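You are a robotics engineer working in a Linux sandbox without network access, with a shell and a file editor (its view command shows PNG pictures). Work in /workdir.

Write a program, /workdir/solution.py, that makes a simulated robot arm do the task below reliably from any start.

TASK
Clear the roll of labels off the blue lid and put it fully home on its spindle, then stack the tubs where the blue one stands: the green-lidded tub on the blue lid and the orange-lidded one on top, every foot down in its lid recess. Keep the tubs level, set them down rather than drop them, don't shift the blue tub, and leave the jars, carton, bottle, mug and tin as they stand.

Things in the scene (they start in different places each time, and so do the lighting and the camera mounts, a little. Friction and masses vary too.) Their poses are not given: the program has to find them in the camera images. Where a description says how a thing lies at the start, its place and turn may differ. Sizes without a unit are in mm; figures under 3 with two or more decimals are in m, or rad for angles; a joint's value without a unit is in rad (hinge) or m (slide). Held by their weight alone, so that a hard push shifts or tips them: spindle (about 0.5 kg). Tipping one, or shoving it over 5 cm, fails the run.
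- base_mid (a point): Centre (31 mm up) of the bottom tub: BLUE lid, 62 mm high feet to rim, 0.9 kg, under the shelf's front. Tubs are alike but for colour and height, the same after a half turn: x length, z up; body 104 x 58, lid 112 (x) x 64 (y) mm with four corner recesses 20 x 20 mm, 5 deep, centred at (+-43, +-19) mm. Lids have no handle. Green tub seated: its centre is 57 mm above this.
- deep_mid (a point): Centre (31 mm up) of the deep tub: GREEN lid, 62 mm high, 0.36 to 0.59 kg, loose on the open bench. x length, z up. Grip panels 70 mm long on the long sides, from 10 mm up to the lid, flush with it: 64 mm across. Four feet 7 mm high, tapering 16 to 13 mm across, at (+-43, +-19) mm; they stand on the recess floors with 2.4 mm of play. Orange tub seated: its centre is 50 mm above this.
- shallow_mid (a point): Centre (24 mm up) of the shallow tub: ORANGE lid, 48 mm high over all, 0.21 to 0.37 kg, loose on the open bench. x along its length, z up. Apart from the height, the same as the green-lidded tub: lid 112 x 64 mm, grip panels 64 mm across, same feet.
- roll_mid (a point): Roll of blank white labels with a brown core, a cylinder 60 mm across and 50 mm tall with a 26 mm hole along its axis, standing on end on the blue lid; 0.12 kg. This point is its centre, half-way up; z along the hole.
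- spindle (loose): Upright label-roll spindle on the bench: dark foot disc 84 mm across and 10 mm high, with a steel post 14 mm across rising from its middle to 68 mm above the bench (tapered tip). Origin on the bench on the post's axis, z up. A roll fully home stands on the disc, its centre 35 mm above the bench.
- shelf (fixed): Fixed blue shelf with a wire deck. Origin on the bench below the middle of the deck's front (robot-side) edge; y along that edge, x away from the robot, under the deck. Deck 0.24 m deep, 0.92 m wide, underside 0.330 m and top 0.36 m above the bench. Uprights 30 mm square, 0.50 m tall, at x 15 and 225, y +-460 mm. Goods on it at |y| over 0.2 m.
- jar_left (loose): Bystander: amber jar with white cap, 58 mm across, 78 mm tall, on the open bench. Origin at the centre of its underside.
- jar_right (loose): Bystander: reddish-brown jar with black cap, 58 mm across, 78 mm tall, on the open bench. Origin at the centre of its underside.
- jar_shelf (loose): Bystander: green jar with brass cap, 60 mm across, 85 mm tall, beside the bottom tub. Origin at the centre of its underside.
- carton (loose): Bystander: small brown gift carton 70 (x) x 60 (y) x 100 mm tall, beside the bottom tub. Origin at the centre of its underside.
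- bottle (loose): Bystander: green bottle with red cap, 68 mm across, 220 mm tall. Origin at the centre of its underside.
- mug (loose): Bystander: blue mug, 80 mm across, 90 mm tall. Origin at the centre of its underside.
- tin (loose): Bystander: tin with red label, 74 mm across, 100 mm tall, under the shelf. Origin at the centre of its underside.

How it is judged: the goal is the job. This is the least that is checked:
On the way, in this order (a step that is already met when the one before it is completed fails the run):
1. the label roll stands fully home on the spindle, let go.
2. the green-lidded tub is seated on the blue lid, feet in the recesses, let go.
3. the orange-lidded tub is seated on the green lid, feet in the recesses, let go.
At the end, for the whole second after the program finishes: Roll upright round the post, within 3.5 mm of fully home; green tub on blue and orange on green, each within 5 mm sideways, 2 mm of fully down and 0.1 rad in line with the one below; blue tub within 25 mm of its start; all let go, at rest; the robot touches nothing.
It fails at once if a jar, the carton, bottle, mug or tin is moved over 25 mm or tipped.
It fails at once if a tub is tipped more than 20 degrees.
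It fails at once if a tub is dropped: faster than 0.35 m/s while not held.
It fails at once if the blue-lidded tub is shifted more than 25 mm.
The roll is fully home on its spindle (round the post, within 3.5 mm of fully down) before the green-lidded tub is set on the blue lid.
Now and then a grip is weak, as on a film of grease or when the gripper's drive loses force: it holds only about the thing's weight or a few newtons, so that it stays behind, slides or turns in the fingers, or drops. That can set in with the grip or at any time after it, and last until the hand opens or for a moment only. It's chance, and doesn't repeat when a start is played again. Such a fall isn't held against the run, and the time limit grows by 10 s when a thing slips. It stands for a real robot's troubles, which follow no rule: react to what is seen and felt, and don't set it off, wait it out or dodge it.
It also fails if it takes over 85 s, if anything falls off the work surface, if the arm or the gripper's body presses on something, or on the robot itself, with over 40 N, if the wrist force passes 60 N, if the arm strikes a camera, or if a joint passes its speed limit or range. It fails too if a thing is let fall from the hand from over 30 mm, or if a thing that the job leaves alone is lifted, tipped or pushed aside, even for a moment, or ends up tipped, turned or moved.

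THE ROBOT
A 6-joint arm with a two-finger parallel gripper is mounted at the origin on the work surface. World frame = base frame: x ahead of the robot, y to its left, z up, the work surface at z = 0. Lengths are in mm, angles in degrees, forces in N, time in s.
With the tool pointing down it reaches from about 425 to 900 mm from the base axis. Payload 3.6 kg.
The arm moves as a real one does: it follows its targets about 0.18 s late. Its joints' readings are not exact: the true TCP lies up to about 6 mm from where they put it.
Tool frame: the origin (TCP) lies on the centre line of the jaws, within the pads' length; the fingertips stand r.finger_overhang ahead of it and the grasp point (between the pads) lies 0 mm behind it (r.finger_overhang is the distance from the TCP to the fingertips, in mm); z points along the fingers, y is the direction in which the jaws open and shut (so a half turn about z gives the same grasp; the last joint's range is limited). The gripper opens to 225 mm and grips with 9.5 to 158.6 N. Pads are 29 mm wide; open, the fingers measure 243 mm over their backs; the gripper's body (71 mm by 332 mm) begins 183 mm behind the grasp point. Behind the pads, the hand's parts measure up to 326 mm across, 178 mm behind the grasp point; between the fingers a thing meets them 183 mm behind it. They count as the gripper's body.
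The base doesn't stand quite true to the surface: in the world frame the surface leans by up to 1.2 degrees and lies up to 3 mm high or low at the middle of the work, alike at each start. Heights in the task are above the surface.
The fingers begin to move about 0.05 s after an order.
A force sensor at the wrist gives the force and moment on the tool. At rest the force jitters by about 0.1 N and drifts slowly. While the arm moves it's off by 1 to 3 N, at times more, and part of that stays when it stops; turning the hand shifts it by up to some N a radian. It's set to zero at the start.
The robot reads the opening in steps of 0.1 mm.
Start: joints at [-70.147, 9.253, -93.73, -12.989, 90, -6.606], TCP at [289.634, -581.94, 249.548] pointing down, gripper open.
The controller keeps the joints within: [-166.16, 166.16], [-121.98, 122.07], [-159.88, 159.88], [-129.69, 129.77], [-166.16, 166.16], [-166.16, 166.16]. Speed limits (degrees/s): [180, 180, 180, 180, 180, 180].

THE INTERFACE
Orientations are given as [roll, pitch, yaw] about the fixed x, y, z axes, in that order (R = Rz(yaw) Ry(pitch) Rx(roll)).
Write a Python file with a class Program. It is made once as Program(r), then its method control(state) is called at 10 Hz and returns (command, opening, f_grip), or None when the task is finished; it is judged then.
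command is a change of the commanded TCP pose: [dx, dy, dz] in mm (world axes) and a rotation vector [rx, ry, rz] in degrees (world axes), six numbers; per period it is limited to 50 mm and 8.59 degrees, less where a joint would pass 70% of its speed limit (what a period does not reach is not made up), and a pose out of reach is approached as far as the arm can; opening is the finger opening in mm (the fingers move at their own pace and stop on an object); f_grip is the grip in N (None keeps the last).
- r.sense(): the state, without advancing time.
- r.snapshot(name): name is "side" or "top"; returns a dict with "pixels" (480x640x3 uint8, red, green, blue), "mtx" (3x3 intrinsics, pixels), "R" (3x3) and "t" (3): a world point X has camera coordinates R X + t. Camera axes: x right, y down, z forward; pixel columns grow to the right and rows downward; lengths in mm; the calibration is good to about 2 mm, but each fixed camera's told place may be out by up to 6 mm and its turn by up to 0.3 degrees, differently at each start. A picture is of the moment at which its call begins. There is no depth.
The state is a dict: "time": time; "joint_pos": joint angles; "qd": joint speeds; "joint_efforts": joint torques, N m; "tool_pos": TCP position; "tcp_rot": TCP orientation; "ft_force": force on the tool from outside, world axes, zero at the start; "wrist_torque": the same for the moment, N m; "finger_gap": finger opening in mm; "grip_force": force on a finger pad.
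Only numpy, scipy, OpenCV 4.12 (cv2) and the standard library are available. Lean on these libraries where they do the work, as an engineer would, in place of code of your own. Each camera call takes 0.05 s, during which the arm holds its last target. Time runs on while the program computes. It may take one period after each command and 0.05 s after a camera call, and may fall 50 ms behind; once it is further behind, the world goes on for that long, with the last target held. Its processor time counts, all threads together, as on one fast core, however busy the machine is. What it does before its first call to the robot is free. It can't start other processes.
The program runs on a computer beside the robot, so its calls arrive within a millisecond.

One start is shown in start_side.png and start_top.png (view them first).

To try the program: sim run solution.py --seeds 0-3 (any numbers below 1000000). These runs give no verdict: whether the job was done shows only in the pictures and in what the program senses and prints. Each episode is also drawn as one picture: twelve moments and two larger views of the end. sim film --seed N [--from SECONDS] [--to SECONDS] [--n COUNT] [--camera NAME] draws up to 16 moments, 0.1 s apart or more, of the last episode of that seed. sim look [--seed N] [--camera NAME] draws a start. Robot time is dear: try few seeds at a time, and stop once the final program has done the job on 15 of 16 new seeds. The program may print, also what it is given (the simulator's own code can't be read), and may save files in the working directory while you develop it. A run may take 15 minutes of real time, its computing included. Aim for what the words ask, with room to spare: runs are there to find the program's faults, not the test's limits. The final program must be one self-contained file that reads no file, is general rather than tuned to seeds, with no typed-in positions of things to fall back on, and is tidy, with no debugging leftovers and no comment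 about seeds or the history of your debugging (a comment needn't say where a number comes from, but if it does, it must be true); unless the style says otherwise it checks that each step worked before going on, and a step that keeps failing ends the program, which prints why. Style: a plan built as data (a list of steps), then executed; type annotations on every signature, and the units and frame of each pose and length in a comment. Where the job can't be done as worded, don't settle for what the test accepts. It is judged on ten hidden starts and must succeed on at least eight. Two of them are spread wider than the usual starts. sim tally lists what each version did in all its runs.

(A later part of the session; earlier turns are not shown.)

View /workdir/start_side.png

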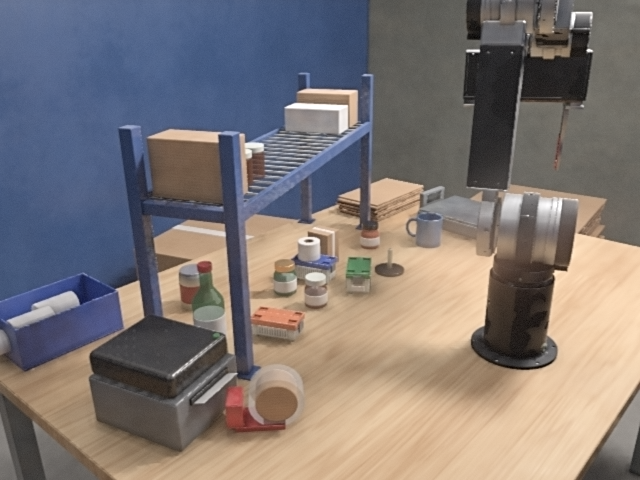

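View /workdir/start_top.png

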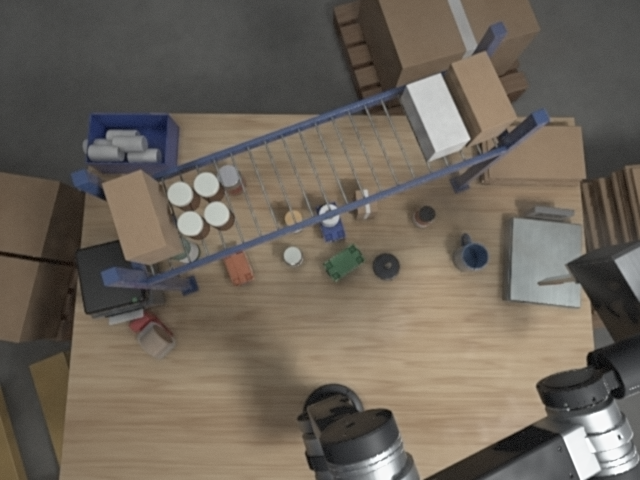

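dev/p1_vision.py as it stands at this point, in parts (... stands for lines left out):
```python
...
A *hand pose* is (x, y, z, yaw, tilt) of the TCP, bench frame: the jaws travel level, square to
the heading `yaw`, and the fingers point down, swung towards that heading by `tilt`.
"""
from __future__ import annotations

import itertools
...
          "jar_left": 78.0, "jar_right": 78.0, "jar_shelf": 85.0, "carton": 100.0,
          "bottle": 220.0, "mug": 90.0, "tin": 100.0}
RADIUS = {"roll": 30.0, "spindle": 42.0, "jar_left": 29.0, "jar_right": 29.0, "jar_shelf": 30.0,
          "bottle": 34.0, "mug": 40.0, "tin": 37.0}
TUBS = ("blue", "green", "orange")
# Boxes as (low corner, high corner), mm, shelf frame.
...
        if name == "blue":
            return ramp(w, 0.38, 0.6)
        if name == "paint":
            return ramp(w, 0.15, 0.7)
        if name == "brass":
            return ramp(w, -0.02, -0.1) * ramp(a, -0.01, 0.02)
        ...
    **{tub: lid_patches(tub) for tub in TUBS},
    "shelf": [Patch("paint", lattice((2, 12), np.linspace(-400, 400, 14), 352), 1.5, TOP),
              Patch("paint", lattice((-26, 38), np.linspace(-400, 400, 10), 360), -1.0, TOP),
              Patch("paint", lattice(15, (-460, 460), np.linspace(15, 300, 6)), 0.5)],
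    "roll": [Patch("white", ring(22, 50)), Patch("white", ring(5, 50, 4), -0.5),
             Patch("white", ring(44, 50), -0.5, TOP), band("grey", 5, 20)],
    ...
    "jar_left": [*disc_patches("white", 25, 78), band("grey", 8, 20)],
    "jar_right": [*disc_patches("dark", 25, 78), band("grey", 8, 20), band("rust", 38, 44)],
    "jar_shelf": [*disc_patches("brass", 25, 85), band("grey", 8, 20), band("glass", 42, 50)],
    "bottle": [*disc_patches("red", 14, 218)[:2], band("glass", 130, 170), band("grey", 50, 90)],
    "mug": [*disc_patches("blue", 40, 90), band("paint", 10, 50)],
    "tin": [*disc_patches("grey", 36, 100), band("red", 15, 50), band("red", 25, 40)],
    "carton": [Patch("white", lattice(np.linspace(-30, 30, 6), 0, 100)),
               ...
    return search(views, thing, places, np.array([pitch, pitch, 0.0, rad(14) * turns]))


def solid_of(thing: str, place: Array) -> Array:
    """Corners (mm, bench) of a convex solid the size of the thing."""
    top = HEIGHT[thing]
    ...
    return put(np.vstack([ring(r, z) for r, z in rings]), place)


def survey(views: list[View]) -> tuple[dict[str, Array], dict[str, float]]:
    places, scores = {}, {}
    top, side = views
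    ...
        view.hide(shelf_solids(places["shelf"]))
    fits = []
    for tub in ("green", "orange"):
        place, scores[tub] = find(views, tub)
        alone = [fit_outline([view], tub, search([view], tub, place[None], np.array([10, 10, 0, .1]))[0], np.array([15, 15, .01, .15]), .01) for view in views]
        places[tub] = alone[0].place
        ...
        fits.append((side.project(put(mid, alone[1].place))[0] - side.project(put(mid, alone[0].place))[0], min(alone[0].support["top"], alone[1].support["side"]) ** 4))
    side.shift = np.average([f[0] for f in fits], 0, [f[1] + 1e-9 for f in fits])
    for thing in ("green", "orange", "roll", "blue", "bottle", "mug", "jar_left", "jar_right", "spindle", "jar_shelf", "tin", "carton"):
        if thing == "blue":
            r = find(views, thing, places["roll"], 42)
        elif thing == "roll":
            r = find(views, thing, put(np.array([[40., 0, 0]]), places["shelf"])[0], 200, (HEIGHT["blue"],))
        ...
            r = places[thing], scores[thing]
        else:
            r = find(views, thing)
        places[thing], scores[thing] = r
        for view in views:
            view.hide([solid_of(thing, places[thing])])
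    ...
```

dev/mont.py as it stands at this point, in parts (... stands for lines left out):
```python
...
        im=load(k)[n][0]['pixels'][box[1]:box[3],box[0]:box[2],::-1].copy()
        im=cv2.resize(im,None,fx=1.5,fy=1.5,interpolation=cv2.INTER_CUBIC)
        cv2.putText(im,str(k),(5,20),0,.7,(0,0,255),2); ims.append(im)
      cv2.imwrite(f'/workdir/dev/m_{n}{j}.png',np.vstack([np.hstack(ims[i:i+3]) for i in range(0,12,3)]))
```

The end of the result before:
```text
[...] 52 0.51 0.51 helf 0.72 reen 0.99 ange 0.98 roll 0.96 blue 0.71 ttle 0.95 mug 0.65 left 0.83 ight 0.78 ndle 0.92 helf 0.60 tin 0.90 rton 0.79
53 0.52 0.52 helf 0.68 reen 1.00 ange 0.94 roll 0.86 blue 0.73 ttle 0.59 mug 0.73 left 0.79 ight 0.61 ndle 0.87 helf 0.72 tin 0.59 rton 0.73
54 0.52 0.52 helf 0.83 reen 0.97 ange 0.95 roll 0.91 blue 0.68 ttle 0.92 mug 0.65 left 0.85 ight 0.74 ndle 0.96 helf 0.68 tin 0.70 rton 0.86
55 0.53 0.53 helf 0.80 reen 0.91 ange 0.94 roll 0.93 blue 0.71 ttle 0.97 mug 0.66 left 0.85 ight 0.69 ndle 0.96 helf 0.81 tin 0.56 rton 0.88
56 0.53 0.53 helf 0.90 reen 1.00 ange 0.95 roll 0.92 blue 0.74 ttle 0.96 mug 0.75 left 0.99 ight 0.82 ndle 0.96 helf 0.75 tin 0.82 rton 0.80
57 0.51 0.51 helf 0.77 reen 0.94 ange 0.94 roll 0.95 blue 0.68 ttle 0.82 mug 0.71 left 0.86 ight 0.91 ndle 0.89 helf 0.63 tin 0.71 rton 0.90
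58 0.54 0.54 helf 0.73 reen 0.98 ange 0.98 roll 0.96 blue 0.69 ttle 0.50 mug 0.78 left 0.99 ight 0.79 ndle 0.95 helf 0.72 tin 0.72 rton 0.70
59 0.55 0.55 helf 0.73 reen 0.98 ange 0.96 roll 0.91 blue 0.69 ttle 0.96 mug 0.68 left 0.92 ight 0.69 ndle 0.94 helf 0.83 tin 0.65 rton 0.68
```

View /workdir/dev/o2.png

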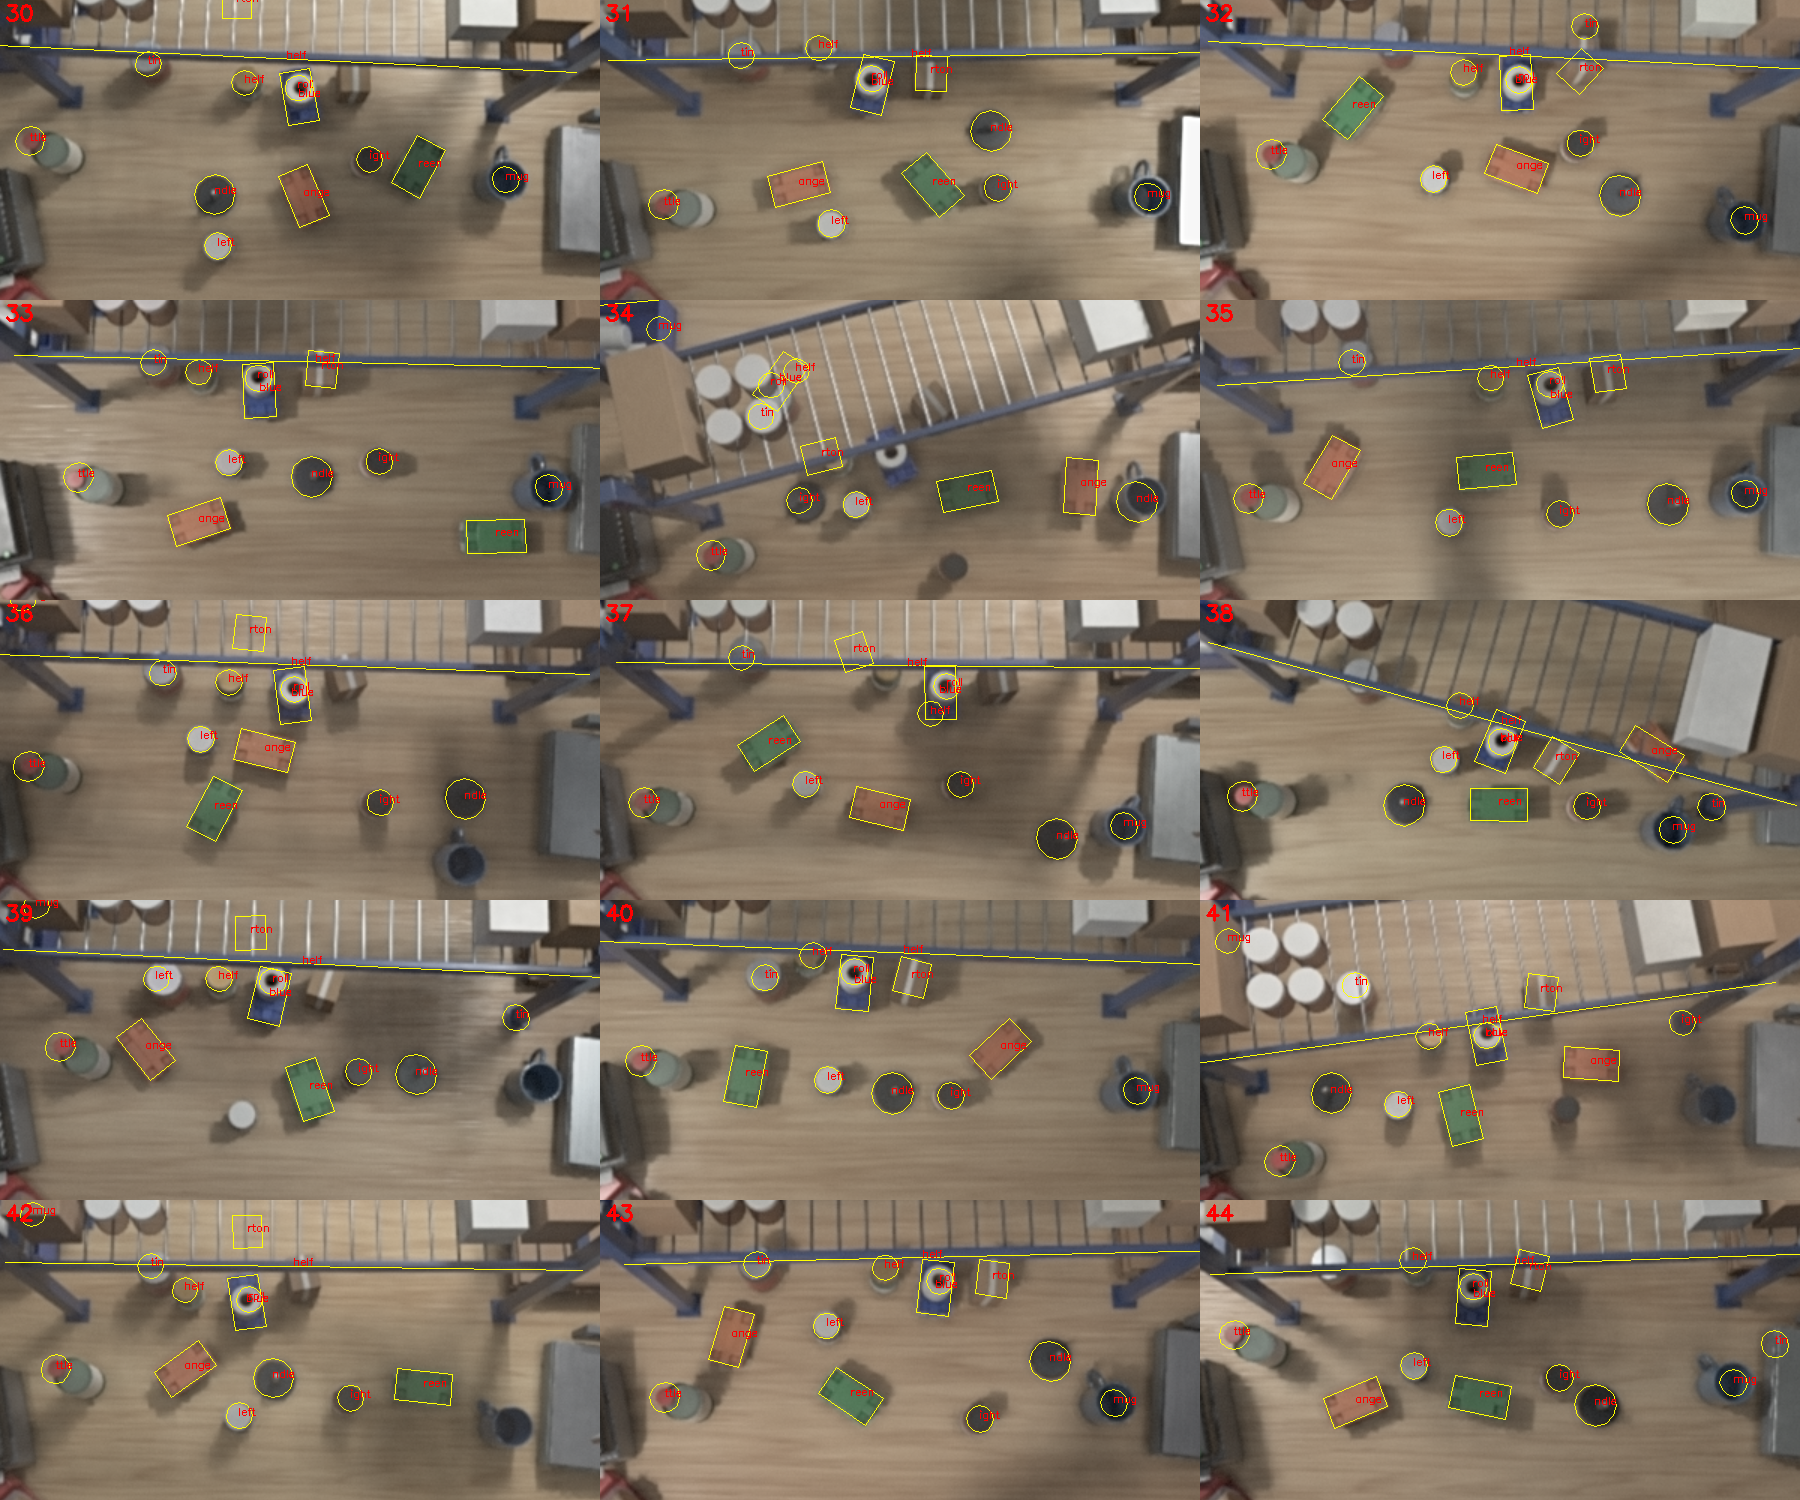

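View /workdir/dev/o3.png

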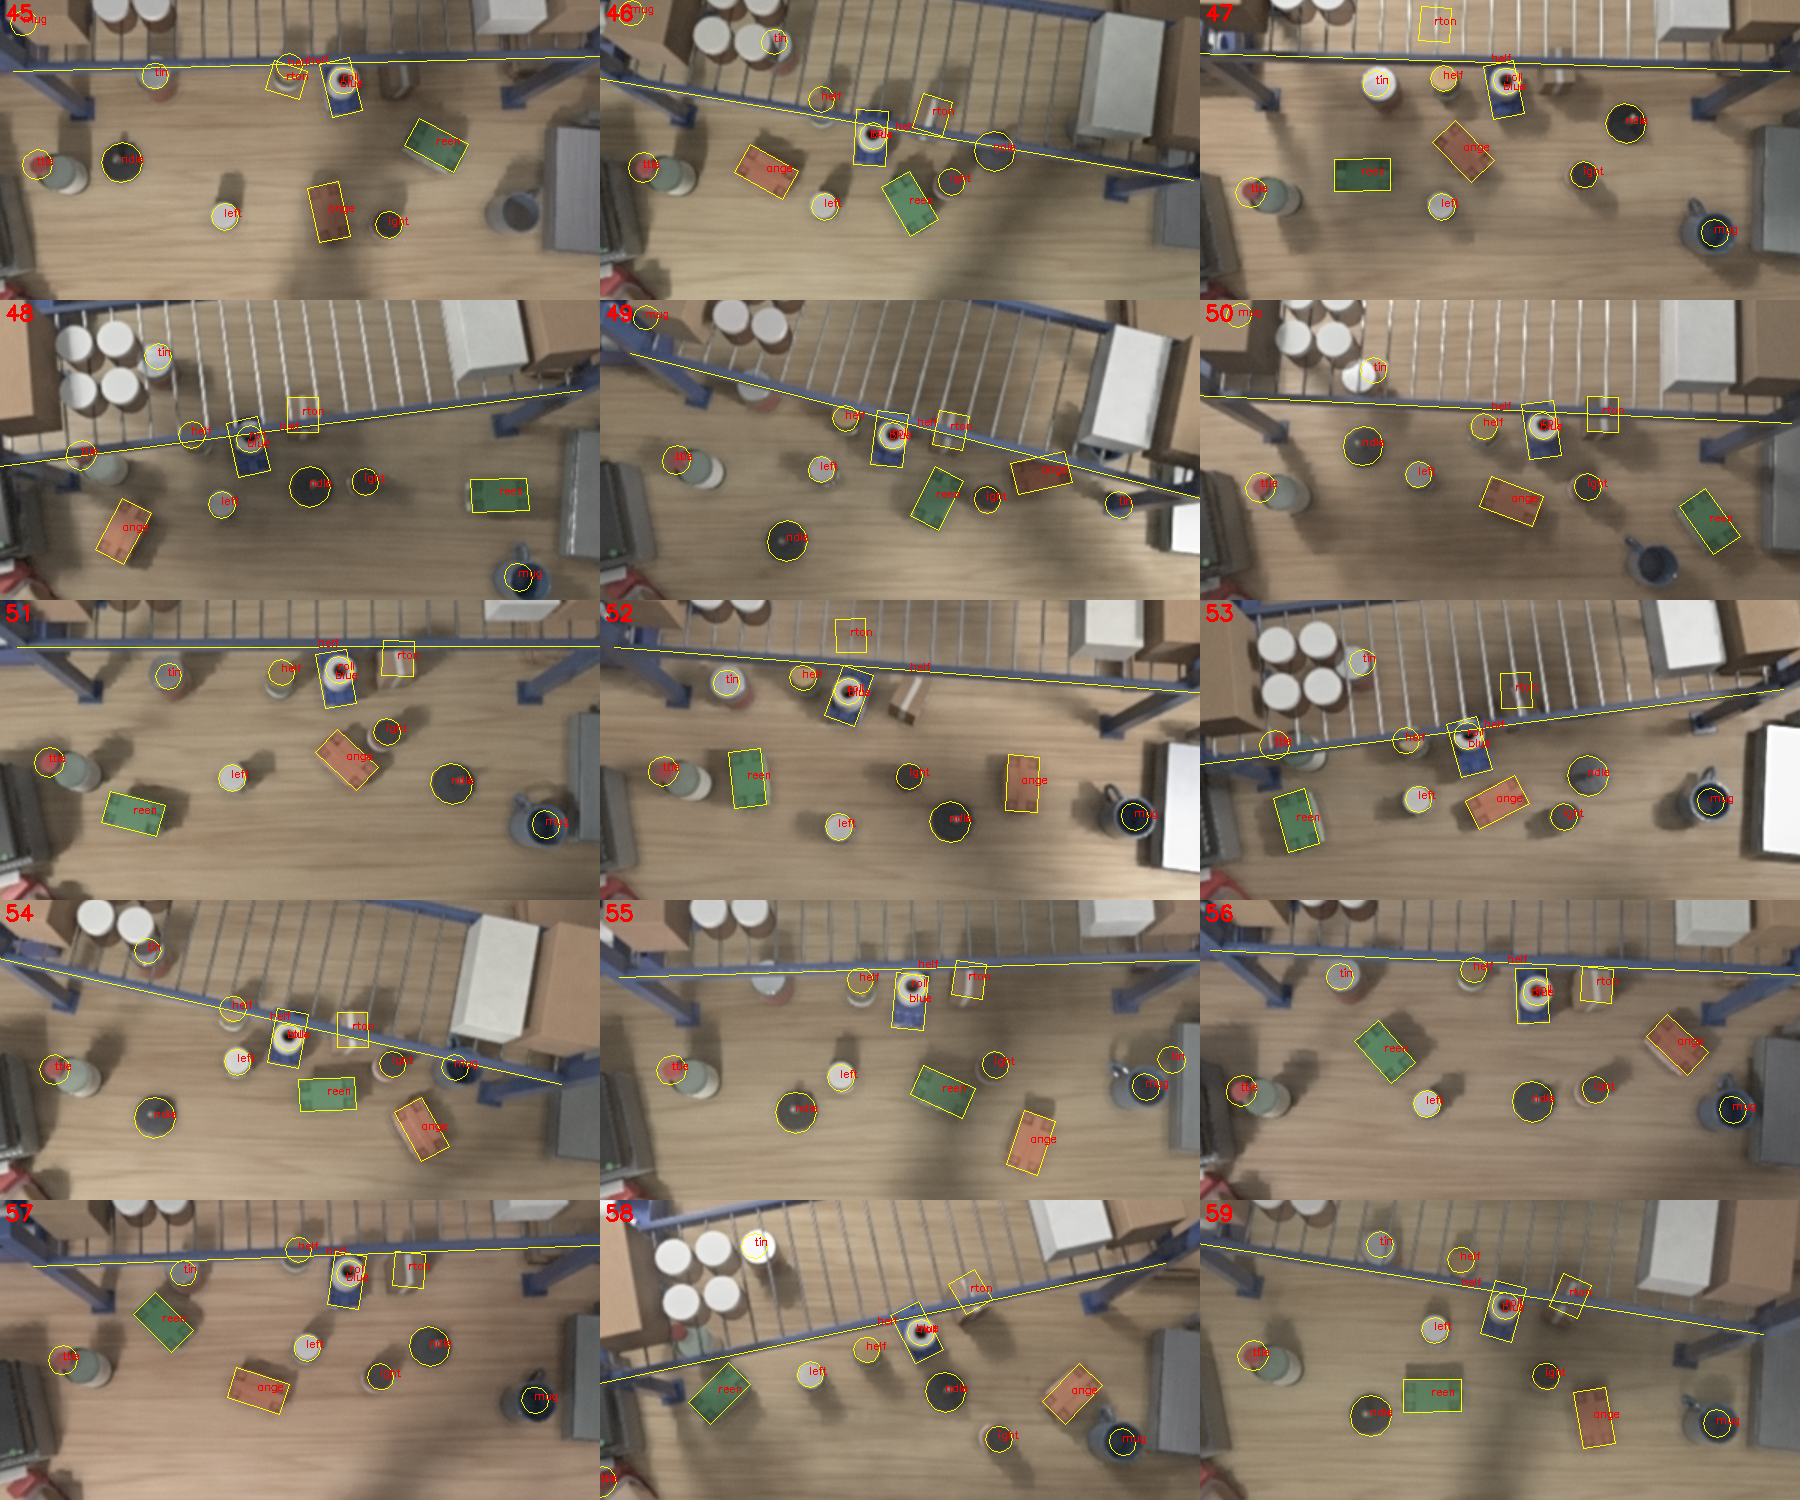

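```bash
cd /workdir; python3 - <<'E'
s=open('dev/p1_vision.py').read()
s=s.replace('return ramp(w, 0.15, 0.7)','return ramp(w - 1.5 * a, 0.15, 0.65)')
s=s.replace('''              Patch("paint", lattice(15, (-460, 460), np.linspace(15, 300, 6)), 0.5)],''','''              Patch("paint", lattice(231, np.linspace(-180, 180, 8), 358), 0.5, TOP),
              Patch("wood", lattice((60, 110), np.linspace(-170, 170, 6), 360), 0.5, TOP),
              Patch("paint", lattice(15, (-460, 460), np.linspace(15, 300, 6)), 0.5)],''')
s=s.replace('''"mug": [*disc_patches("blue", 40, 90), band("paint", 10, 50)],''','''"mug": [*disc_patches("paint", 40, 90), band("paint", 10, 50), band("blue", 30, 70)],''')
s=s.replace('''band("glass", 130, 170), band("grey", 50, 90)],''','''band("glass", 130, 170),
               Patch("wood", ring(20, 140, 6), -1.0, TOP)],''')
a=s.index('def find(');b=s.index('def solid_of')
s=s[:a]+'''def find(views: list[View], thing: str, zone: tuple, frame: Array, taken: dict[str, Array],
         z: float = 0.0) -> tuple[Array, float]:
    """Search for an upright thing with its underside at height z (mm) and return its place and score.

    `zone` is ((x from, to), (y from, to)) in mm round the place `frame`. Spots that the things
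    in `taken` fill are left out.
    """
    turns = thing in TUBS or thing == "carton"
    pitch = 13.0 if thing in TUBS else 8.0
    spots = put(lattice(*[np.arange(low, high + 1, pitch) for low, high in zone], 0), frame)[:, :2]
    free = np.all((spots >= np.min(WORK_AREA, 1)) & (spots <= np.max(WORK_AREA, 1)), axis=1)
    for other, place in taken.items():
        free &= np.linalg.norm(spots - place[:2], axis=1) > RADIUS[thing] + RADIUS[other] + 5
    yaws = frame[3] + (rad(np.arange(-90, 90, 20)) if turns else np.zeros(1))
    places = np.array([(*spot, z, yaw) for spot in spots[free] for yaw in yaws])
    return search(views, thing, places, np.array([pitch, pitch, 0.0, rad(14) * turns]))


'''+s[b:]
s=s.replace('''"bottle": 34.0, "mug": 40.0, "tin": 37.0}''','''"bottle": 34.0, "mug": 40.0, "tin": 37.0, "carton": 30.0, "blue": 32.0, "green": 32.0, "orange": 32.0}''')
s=s.replace('place, scores[tub] = find(views, tub)','place, scores[tub] = find(views, tub, OPEN, places["shelf"], {})')
a=s.index('        if thing == "blue":\n            r =');b=s.index('        places[thing], scores[thing] = r')
s=s[:a]+'''        taken = {k: v for k, v in places.items() if k not in ("shelf", "roll")}
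        if thing == "blue":
            r = find(views, thing, ((-45, 45), (-26, 26)), np.r_[places["roll"][:2], 0, places["shelf"][3]], {})
        elif thing == "roll":
            r = find(views, thing, ((-70, 130), (-250, 250)), places["shelf"], taken, HEIGHT["blue"])
        elif thing in ("carton", "jar_shelf"):
            r = find(views, thing, ((-50, 70), (-190, 190)), np.r_[places["blue"][:3], places["shelf"][3]], taken)
        elif thing in TUBS:
            r = places[thing], scores[thing]
        elif thing == "tin":
            r = find(views, thing, ((0, 240), (-440, 440)), places["shelf"], taken)
        else:
            r = find(views, thing, OPEN, places["shelf"], taken)
'''+s[b:]
s=s.replace('def survey(','OPEN = ((-520, 130), (-660, 660))\ndef survey(')
open('dev/p1_vision.py','w').write(s)
E
export OMP_NUM_THREADS=1 OPENBLAS_NUM_THREADS=1; python3 dev/tv.py >/dev/null
python3 - <<'E'
import pickle,sys,numpy as np; sys.path.insert(0,'/workdir/dev')
from p1_vision import *
np.set_printoptions(precision=0,suppress=True,linewidth=220)
o=pickle.load(open('/workdir/data/out.pkl','rb'))
def rel(p,f):
    d=p[:2]-f[:2];c,s=np.cos(f[3]),np.sin(f[3]);return np.array([c*d[0]+s*d[1],-s*d[0]+c*d[1],np.degrees(wrap(p[3]-f[3],np.pi))])
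for k,(P,S,F) in o.items():
    print(k,P['shelf']*[1,1,0,57.3],'blue',rel(P['blue'],P['shelf']),'roll',rel(P['roll'],P['blue'])[:2],'cart',rel(P['carton'],P['blue']),'jar',rel(P['jar_shelf'],P['blue'])[:2],*[(t[:3],int(rel(P[t],P['shelf'])[0])) for t in ('green','orange','spindle','bottle')])
E
cat > dev/touch.py <<'E'
import sys; sys.path.insert(0,'/workdir/dev')
import numpy as np,pickle,glob
from scipy.spatial.transform import Rotation as Ro
exec(open('/workdir/dev/p1_vision.py').read().replace('from __future__ import annotations',''))
class Program:
    def __init__(s, r):
        s.r=r; s.st=r.sense(); s.p=s.st['tool_pos'].copy(); s.R=Ro.from_euler('xyz',s.st['tcp_rot'],degrees=True)
        P,S=survey([View(n,r.snapshot(n),np.zeros(2),None) for n in('top','side')])
        g=lattice(np.arange(340,600,10),np.arange(-330,300,10));ok=(np.linalg.norm(g,axis=1)>435)&(g[:,0]<P['shelf'][0]-80)&(np.abs(g[:,1]-P['bottle'][1])>240)
        for k,v in P.items():
            if k!='shelf': ok&=np.linalg.norm(g-v[:2],axis=1)>95
        g=g[ok]; s.pts=[g[np.argmax(g@np.array(d))] for d in((-1,-1),(1,-.3),(-1,0.1),(1,.3),(-.5,1))]
        s.g=s.run()
    def go(s,p,v=25):
        R=Ro.from_euler('x',180,degrees=True)
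        while True:
            d=np.array(p)-s.p; rv=(R*s.R.inv()).as_rotvec(degrees=True);k=max(np.linalg.norm(d)/v,np.linalg.norm(rv)/4,1)
            s.p=s.p+d/k; s.R=Ro.from_rotvec(rv/k,degrees=True)*s.R
            yield np.r_[d/k,rv/k],10,20
            if k==1: return
    def run(s):
        out=[]
        yield from s.go((380,-330,250))
        for i,q in enumerate(s.pts):
            yield from s.go((*q,150)); yield from s.go((*q,22),15)
            for _ in range(6): yield from s.go(s.p)
            f0=s.st['ft_force'][2];L=[]
            while s.st['ft_force'][2]-f0<8 and s.p[2]>-10:
                yield from s.go(s.p-[0,0,.5]); L.append((s.p[2],s.st['tool_pos'][2],s.st['ft_force'][2]-f0))
            for _ in range(4): yield from s.go(s.p); L.append((s.p[2],s.st['tool_pos'][2],s.st['ft_force'][2]-f0))
            L=np.array(L);j=np.argmax(L[:,2]>3)
            print(q,round(L[j,1]-11,2),np.round(L[j-3:].T,1).tolist() if i<2 else '',np.round(L[:j-1,2].max(),1))
            yield from s.go((*q,150))
    def control(s, st):
        s.st=st; return next(s.g,None)
E
sim run dev/touch.py --seeds 0-2
```

View /workdir/dev/o1.png

View /workdir/dev/o2.png

```text
0 [642. -21.   0.  -3.] blue [31. 90. 10.] roll [4. 4.] cart [  44. -118.  -15.] jar [64. 97.] ('gre', -184) ('ora', -205) ('spi', -184) ('bot', -183)
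1 [634.  44.   0.   2.] blue [ 25. -24.   1.] roll [ 4. -7.] cart [  -4. -116.  -20.] jar [ 33. 112.] ('gre', -184) ('ora', -113) ('spi', -144) ('bot', -110)
2 [640.  -6.   0.  -3.] blue [ 26.  38. -12.] roll [-3.  2.] cart [  57. -109.  -10.] jar [ 31. 113.] ('gre', -185) ('ora', -115) ('spi', -151) ('bot', -89)
3 [610.  -6.   0.   3.] blue [ 16. -13. -10.] roll [-7. -2.] cart [  22. -119.  -15.] jar [ 40. 111.] ('gre', -146) ('ora', -63) ('spi', -41) ('bot', -183)
4 [632. -14.   0.   0.] blue [ 22. -19. -10.] roll [ 5. -4.] cart [  17. -116.   -5.] jar [ 27. 111.] ('gre', -112) ('ora', -147) ('spi', -131) ('bot', -122)
5 [643.  -4.   0.  -3.] blue [ 30. -20. -13.] roll [10.  3.] cart [  57. -100.   -1.] jar [ 19. 125.] ('gre', -223) ('ora', -54) ('spi', -206) ('bot', -217)
6 [639.   4.   0.  -1.] blue [37. 13. -5.] roll [3. 0.] cart [   6. -122.   -5.] jar [  3. 119.] ('gre', -100) ('ora', 93) ('spi', -160) ('bot', -243)
7 [635.  14.   0.   1.] blue [ 36. -12.  -4.] roll [-16.   4.] cart [  13. -112.   -3.] jar [ 11. 108.] ('gre', -205) ('ora', -120) ('spi', -236) ('bot', -155)
8 [640.  30.   0.  -2.] blue [24. 67.  6.] roll [15.  1.] cart [  75. -107.   21.] jar [ 13. 109.] ('gre', -63) ('ora', -130) ('spi', -112) ('bot', -182)
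9 [650.  -4.   0.   1.] blue [32. 76. 10.] roll [-16.   5.] cart [  20. -103.   11.] jar [  2. 120.] ('gre', -158) ('ora', -164) ('spi', -162) ('bot', -168)
10 [626.  10.   0.  -3.] blue [18. 76. -9.] roll [14. -0.] cart [  36. -115.   -6.] jar [ 48. 106.] ('gre', -143) ('ora', -188) ('spi', -163) ('bot', -191)
11 [548.  31.   0.  21.] blue [ 25. -40.  -4.] roll [ 9. -6.] cart [  11. -113.  -28.] jar [ 37. 102.] ('gre', -147) ('ora', -75) ('spi', -105) ('bot', 96)
12 [644. -10.   0.  -2.] blue [ 28. -76.  12.] roll [-0.  2.] cart [   5. -115.   -0.] jar [ 43. 110.] ('gre', -87) ('ora', -152) ('spi', -111) ('bot', -208)
13 [551.  40.   0.  -7.] blue [ 24. 102.  -7.] roll [ 8. -6.] cart [   9. -131.  -12.] jar [ 18. 105.] ('gre', -17) ('ora', -115) ('spi', -79) ('bot', -139)
14 [647.  10.   0.   2.] blue [28.  0. 10.] roll [ 4. -5.] cart [ 96.  61. -19.] jar [ 38. 116.] ('gre', -178) ('ora', -157) ('spi', -219) ('bot', -179)
15 [532. -20.   0.   2.] blue [ 23. -47.  -2.] roll [-0. -2.] cart [ 61. -49.  -6.] jar [ 59. 104.] ('gre', 75) ('ora', -86) ('spi', -76) ('bot', -58)
16 [635.  -4.   0.  -1.] blue [  28. -100.    8.] roll [-11.   4.] cart [  26. -123.  -38.] jar [ 14. 121.] ('gre', -192) ('ora', -215) ('spi', -206) ('bot', -179)
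17 [639. -10.   0.  -1.] blue [ 23. -28.   1.] roll [ 9. -2.] cart [  30. -108.  -15.] jar [  5. 119.] ('gre', -121) ('ora', -202) ('spi', -222) ('bot', -152)
18 [552. 110.   0. -18.] blue [22. 39.  3.] roll [-7. -2.] cart [  23. -122.    4.] jar [ 20. 111.] ('gre', -60) ('ora', 28) ('spi', 18) ('bot', -231)
19 [638.  25.   0.  -3.] blue [31.  7. 10.] roll [ 4. -9.] cart [  34. -121.  -12.] jar [ 83. 100.] ('gre', -122) ('ora', -169) ('spi', -97) ('bot', -236)
20 [636. -15.   0.   0.] blue [ 24. -75.  12.] roll [ 5. -3.] cart [  3. -93. -62.] jar [22. 98.] ('gre', -147) ('ora', -193) ('spi', -43) ('bot', -113)
21 [653.   4.   0.  -3.] blue [ 31. 105.  -9.] roll [13. -3.] cart [  15. -127.   -3.] jar [ 46. 103.] ('gre', -227) ('ora', -183) ('spi', -153) ('bot', -159)
22 [633. -10.   0.   1.] blue [24. 88. 10.] roll [-10.  -0.] cart [  40. -122.    0.] jar [ 31. 109.] ('gre', -141) ('ora', -125) ('spi', -136) ('bot', -139)
23 [645.  20.   0.  -3.] blue [27. 58. -8.] roll [8. 1.] cart [  42. -112.    3.] jar [ -2. 114.] ('gre', -56) ('ora', -122) ('spi', -116) ('bot', -195)
24 [633. -12.   0.   0.] blue [ 28.  30. -10.] roll [ 6. -1.] cart [   5. -125.   -9.] jar [60. 98.] ('gre', -171) ('ora', -233) ('spi', -190) ('bot', -362)
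25 [629. -40.   0.  -1.] blue [ 21. -50.   8.] roll [-14.  -2.] cart [  65. -121.  -18.] jar [ 10. 119.] ('gre', -177) ('ora', -95) ('spi', -123) ('bot', -181)
26 [648. -25.   0.  -1.] blue [ 34.  71. -10.] roll [-0. -2.] cart [  47. -124.   -4.] jar [ 35. 121.] ('gre', -162) ('ora', -147) ('spi', -22) ('bot', -178)
27 [632. -10.   0.   1.] blue [35.  7. -8.] roll [1. 0.] cart [  29. -110.    5.] jar [ 58. 115.] ('gre', -127) ('ora', -35) ('spi', -143) ('bot', -168)
28 [632.  15.   0.  -2.] blue [  18. -106.    0.] roll [-9. -2.] cart [  42. -133.  -33.] jar [ 75. 118.] ('gre', -238) ('ora', -160) ('spi', -234) ('bot', -154)
29 [652. -40.   0.  -0.] blue [ 30. -73.  -6.] roll [15. -0.] cart [  20. -121.    2.] jar [ 62. 106.] ('gre', -103) ('ora', -156) ('spi', -145) ('bot', -234)
30 [644.  20.   0.  -3.] blue [ 20. -23.  16.] roll [2. 1.] cart [ -19. -115.   -6.] jar [ 46. 103.] ('gre', -117) ('ora', -186) ('spi', -187) ('bot', -123)
31 [631.   4.   0.   0.] blue [ 28.  61. -10.] roll [-1.  2.] cart [  34. -111.    7.] jar [ 54. 112.] ('gre', -170) ('ora', -166) ('spi', -57) ('bot', -213)
32 [637.   9.   0.  -2.] blue [ 30. -32.   3.] roll [-5. -2.] cart [  45. -126.  -10.] jar [ 15. 105.] ('gre', -36) ('ora', -141) ('spi', -181) ('bot', -155)
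33 [634.   9.   0.  -1.] blue [ 31. 102.  11.] roll [ 8. -6.] cart [  -4. -126.  -27.] jar [ 50. 110.] ('gre', -251) ('ora', -237) ('spi', -136) ('bot', -175)
34 [542. -44.   0.  15.] blue [27. 72. 11.] roll [1. 2.] cart [  53. -159.  -14.] jar [ 41. 109.] ('gre', -80) ('ora', -129) ('spi', 8) ('bot', -80)
35 [637. -15.   0.   3.] blue [ 18. -86.  12.] roll [15.  1.] cart [   4. -116.  -18.] jar [ 66. 107.] ('gre', -122) ('ora', -91) ('spi', -210) ('bot', -163)
36 [633.   9.   0.  -1.] blue [ 25. -18.  12.] roll [-3.  1.] cart [  50. -131.  -52.] jar [ 37. 121.] ('gre', -210) ('ora', -90) ('spi', -174) ('bot', -152)
37 [645. -25.   0.   1.] blue [ 38. -85. -11.] roll [-5.  1.] cart [ 35. 194.  22.] jar [ 63. -49.] ('gre', -71) ('ora', -202) ('spi', -261) ('bot', -202)
38 [544.   4.   0. -17.] blue [ 18.  -9. -10.] roll [-4. -3.] cart [   5. -110.  -13.] jar [ 31. 100.] ('gre', -100) ('ora', 82) ('spi', -150) ('bot', -211)
39 [640.  10.   0.  -2.] blue [27. 50. -9.] roll [13.  0.] cart [  40. -108.  -11.] jar [  6. 104.] ('gre', -159) ('ora', -92) ('spi', -114) ('bot', -121)
40 [635.   0.   0.  -3.] blue [30. 89. -5.] roll [4. 2.] cart [  11. -107.  -10.] jar [36. 89.] ('gre', -167) ('ora', -89) ('spi', -184) ('bot', -162)
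41 [539.  16.   0.   7.] blue [33. -9.  6.] roll [-9.  1.] cart [  48. -127.  -20.] jar [ 18. 110.] ('gre', -120) ('ora', -56) ('spi', -31) ('bot', -160)
42 [648.   0.   0.   0.] blue [16. 87.  8.] roll [-6. -4.] cart [  27. -135.  -86.] jar [ 35. 120.] ('gre', -155) ('ora', -121) ('spi', -140) ('bot', -150)
43 [639. -26.   0.   2.] blue [ 29. -52.  -6.] roll [-2. -2.] cart [  16. -109.   -4.] jar [ 26. 103.] ('gre', -187) ('ora', -59) ('spi', -118) ('bot', -193)
44 [635.  -9.   0.   3.] blue [28. 65. -7.] roll [2. 1.] cart [  47. -105.  -10.] jar [ 51. 125.] ('gre', -178) ('ora', -179) ('spi', -196) ('bot', -68)
45 [644. -20.   0.   1.] blue [ 36. -87.  12.] roll [-1.  0.] cart [  -7. -202.  -82.] jar [62. 89.] ('gre', -88) ('ora', -215) ('spi', -102) ('bot', -129)
46 [529.  15.   0. -10.] blue [27. 35.  4.] roll [-1.  1.] cart [  53. -112.  -11.] jar [ 59. 111.] ('gre', -89) ('ora', -75) ('spi', 46) ('bot', -118)
47 [649.  10.   0.  -3.] blue [ 32. -28.  11.] roll [ 1. -2.] cart [  18. -112.  -18.] jar [ 36. 116.] ('gre', -149) ('ora', -94) ('spi', -22) ('bot', -198)
48 [528.  40.   0.   9.] blue [31. 65. 10.] roll [ 4. -5.] cart [  22. -123.  -16.] jar [52. 95.] ('gre', -130) ('ora', -103) ('spi', -62) ('bot', 28)
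49 [536.   0.   0. -15.] blue [18. 32. -1.] roll [-2. -3.] cart [  45. -110.    5.] jar [15. 97.] ('gre', -73) ('ora', 32) ('spi', -232) ('bot', -140)
50 [565.  25.   0.  -4.] blue [ 31. -98.  12.] roll [-2. -2.] cart [   8. -128.   -9.] jar [ 17. 109.] ('gre', -134) ('ora', -114) ('spi', -11) ('bot', -126)
51 [646. -24.   0.  -2.] blue [ 32. -38.   6.] roll [2. 0.] cart [  19. -115.   -2.] jar [ 15. 111.] ('gre', -243) ('ora', -132) ('spi', -177) ('bot', -163)
52 [643. -15.   0.  -3.] blue [ 27. 108. -15.] roll [-3.  1.] cart [  39. -118.  -10.] jar [ 9. 99.] ('gre', -155) ('ora', -122) ('spi', -204) ('bot', -170)
53 [532.  20.   0.   8.] blue [21. 25.  1.] roll [11.  1.] cart [  81. -106.   -1.] jar [ 22. 121.] ('gre', -82) ('ora', -97) ('spi', -66) ('bot', 43)
54 [539.  44.   0. -11.] blue [ 27. -17.   6.] roll [-7. -2.] cart [  26. -124.    8.] jar [ 39. 113.] ('gre', -66) ('ora', -92) ('spi', -185) ('bot', -140)
55 [637. -15.   0.   1.] blue [22.  4. -8.] roll [12.  4.] cart [  43. -109.   -5.] jar [ 24. 102.] ('gre', -165) ('ora', -271) ('spi', -191) ('bot', -122)
56 [641. -15.   0.  -1.] blue [ 24. -56.   6.] roll [-3.  0.] cart [  15. -124.    2.] jar [ 60. 116.] ('gre', -97) ('ora', -59) ('spi', -180) ('bot', -195)
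57 [647. -44.   0.   1.] blue [ 30. -43.  -4.] roll [-0. -4.] cart [  13. -122.   -3.] jar [53. 95.] ('gre', -45) ('ora', -190) ('spi', -106) ('bot', -136)
58 [536.  34.   0.  13.] blue [ 23. -81.  16.] roll [-14.  -2.] cart [  16. -128.   -3.] jar [  9. 105.] ('gre', -16) ('ora', -166) ('spi', -106) ('bot', -145)
59 [584.  55.   0.  -9.] blue [ 35. -79. -10.] roll [ 2. -2.] cart [  65. -113.   -7.] jar [ 67. 111.] ('gre', -151) ('ora', -142) ('spi', -208) ('bot', -144)
seed 0: stopped at 8.18 s: the force at the wrist passed 60 N (8.18 s, 0.7 s of it while the program computed)
  peaks (forces smoothed over 0.04 s; joint_speed as a share of its limit): {'wrist_N': 60.94, 'joint_speed': 0.24}
seed 1: stopped at 8.23 s: the force at the wrist passed 60 N (8.23 s, 0.75 s of it while the program computed)
  peaks (forces smoothed over 0.04 s; joint_speed as a share of its limit): {'wrist_N': 61.86, 'joint_speed': 0.24}
seed 2: stopped at 8.14 s: the force at the wrist passed 60 N (8.14 s, 0.66 s of it while the program computed)
  peaks (forces smoothed over 0.04 s; joint_speed as a share of its limit): {'wrist_N': 62.03, 'joint_speed': 0.24}
seed 0 drawn, picture: /workdir/pics/film_64_0.png
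seed 1 drawn, picture: /workdir/pics/film_64_1.png
seed 2 drawn, picture: /workdir/pics/film_64_2.png
3 run
```

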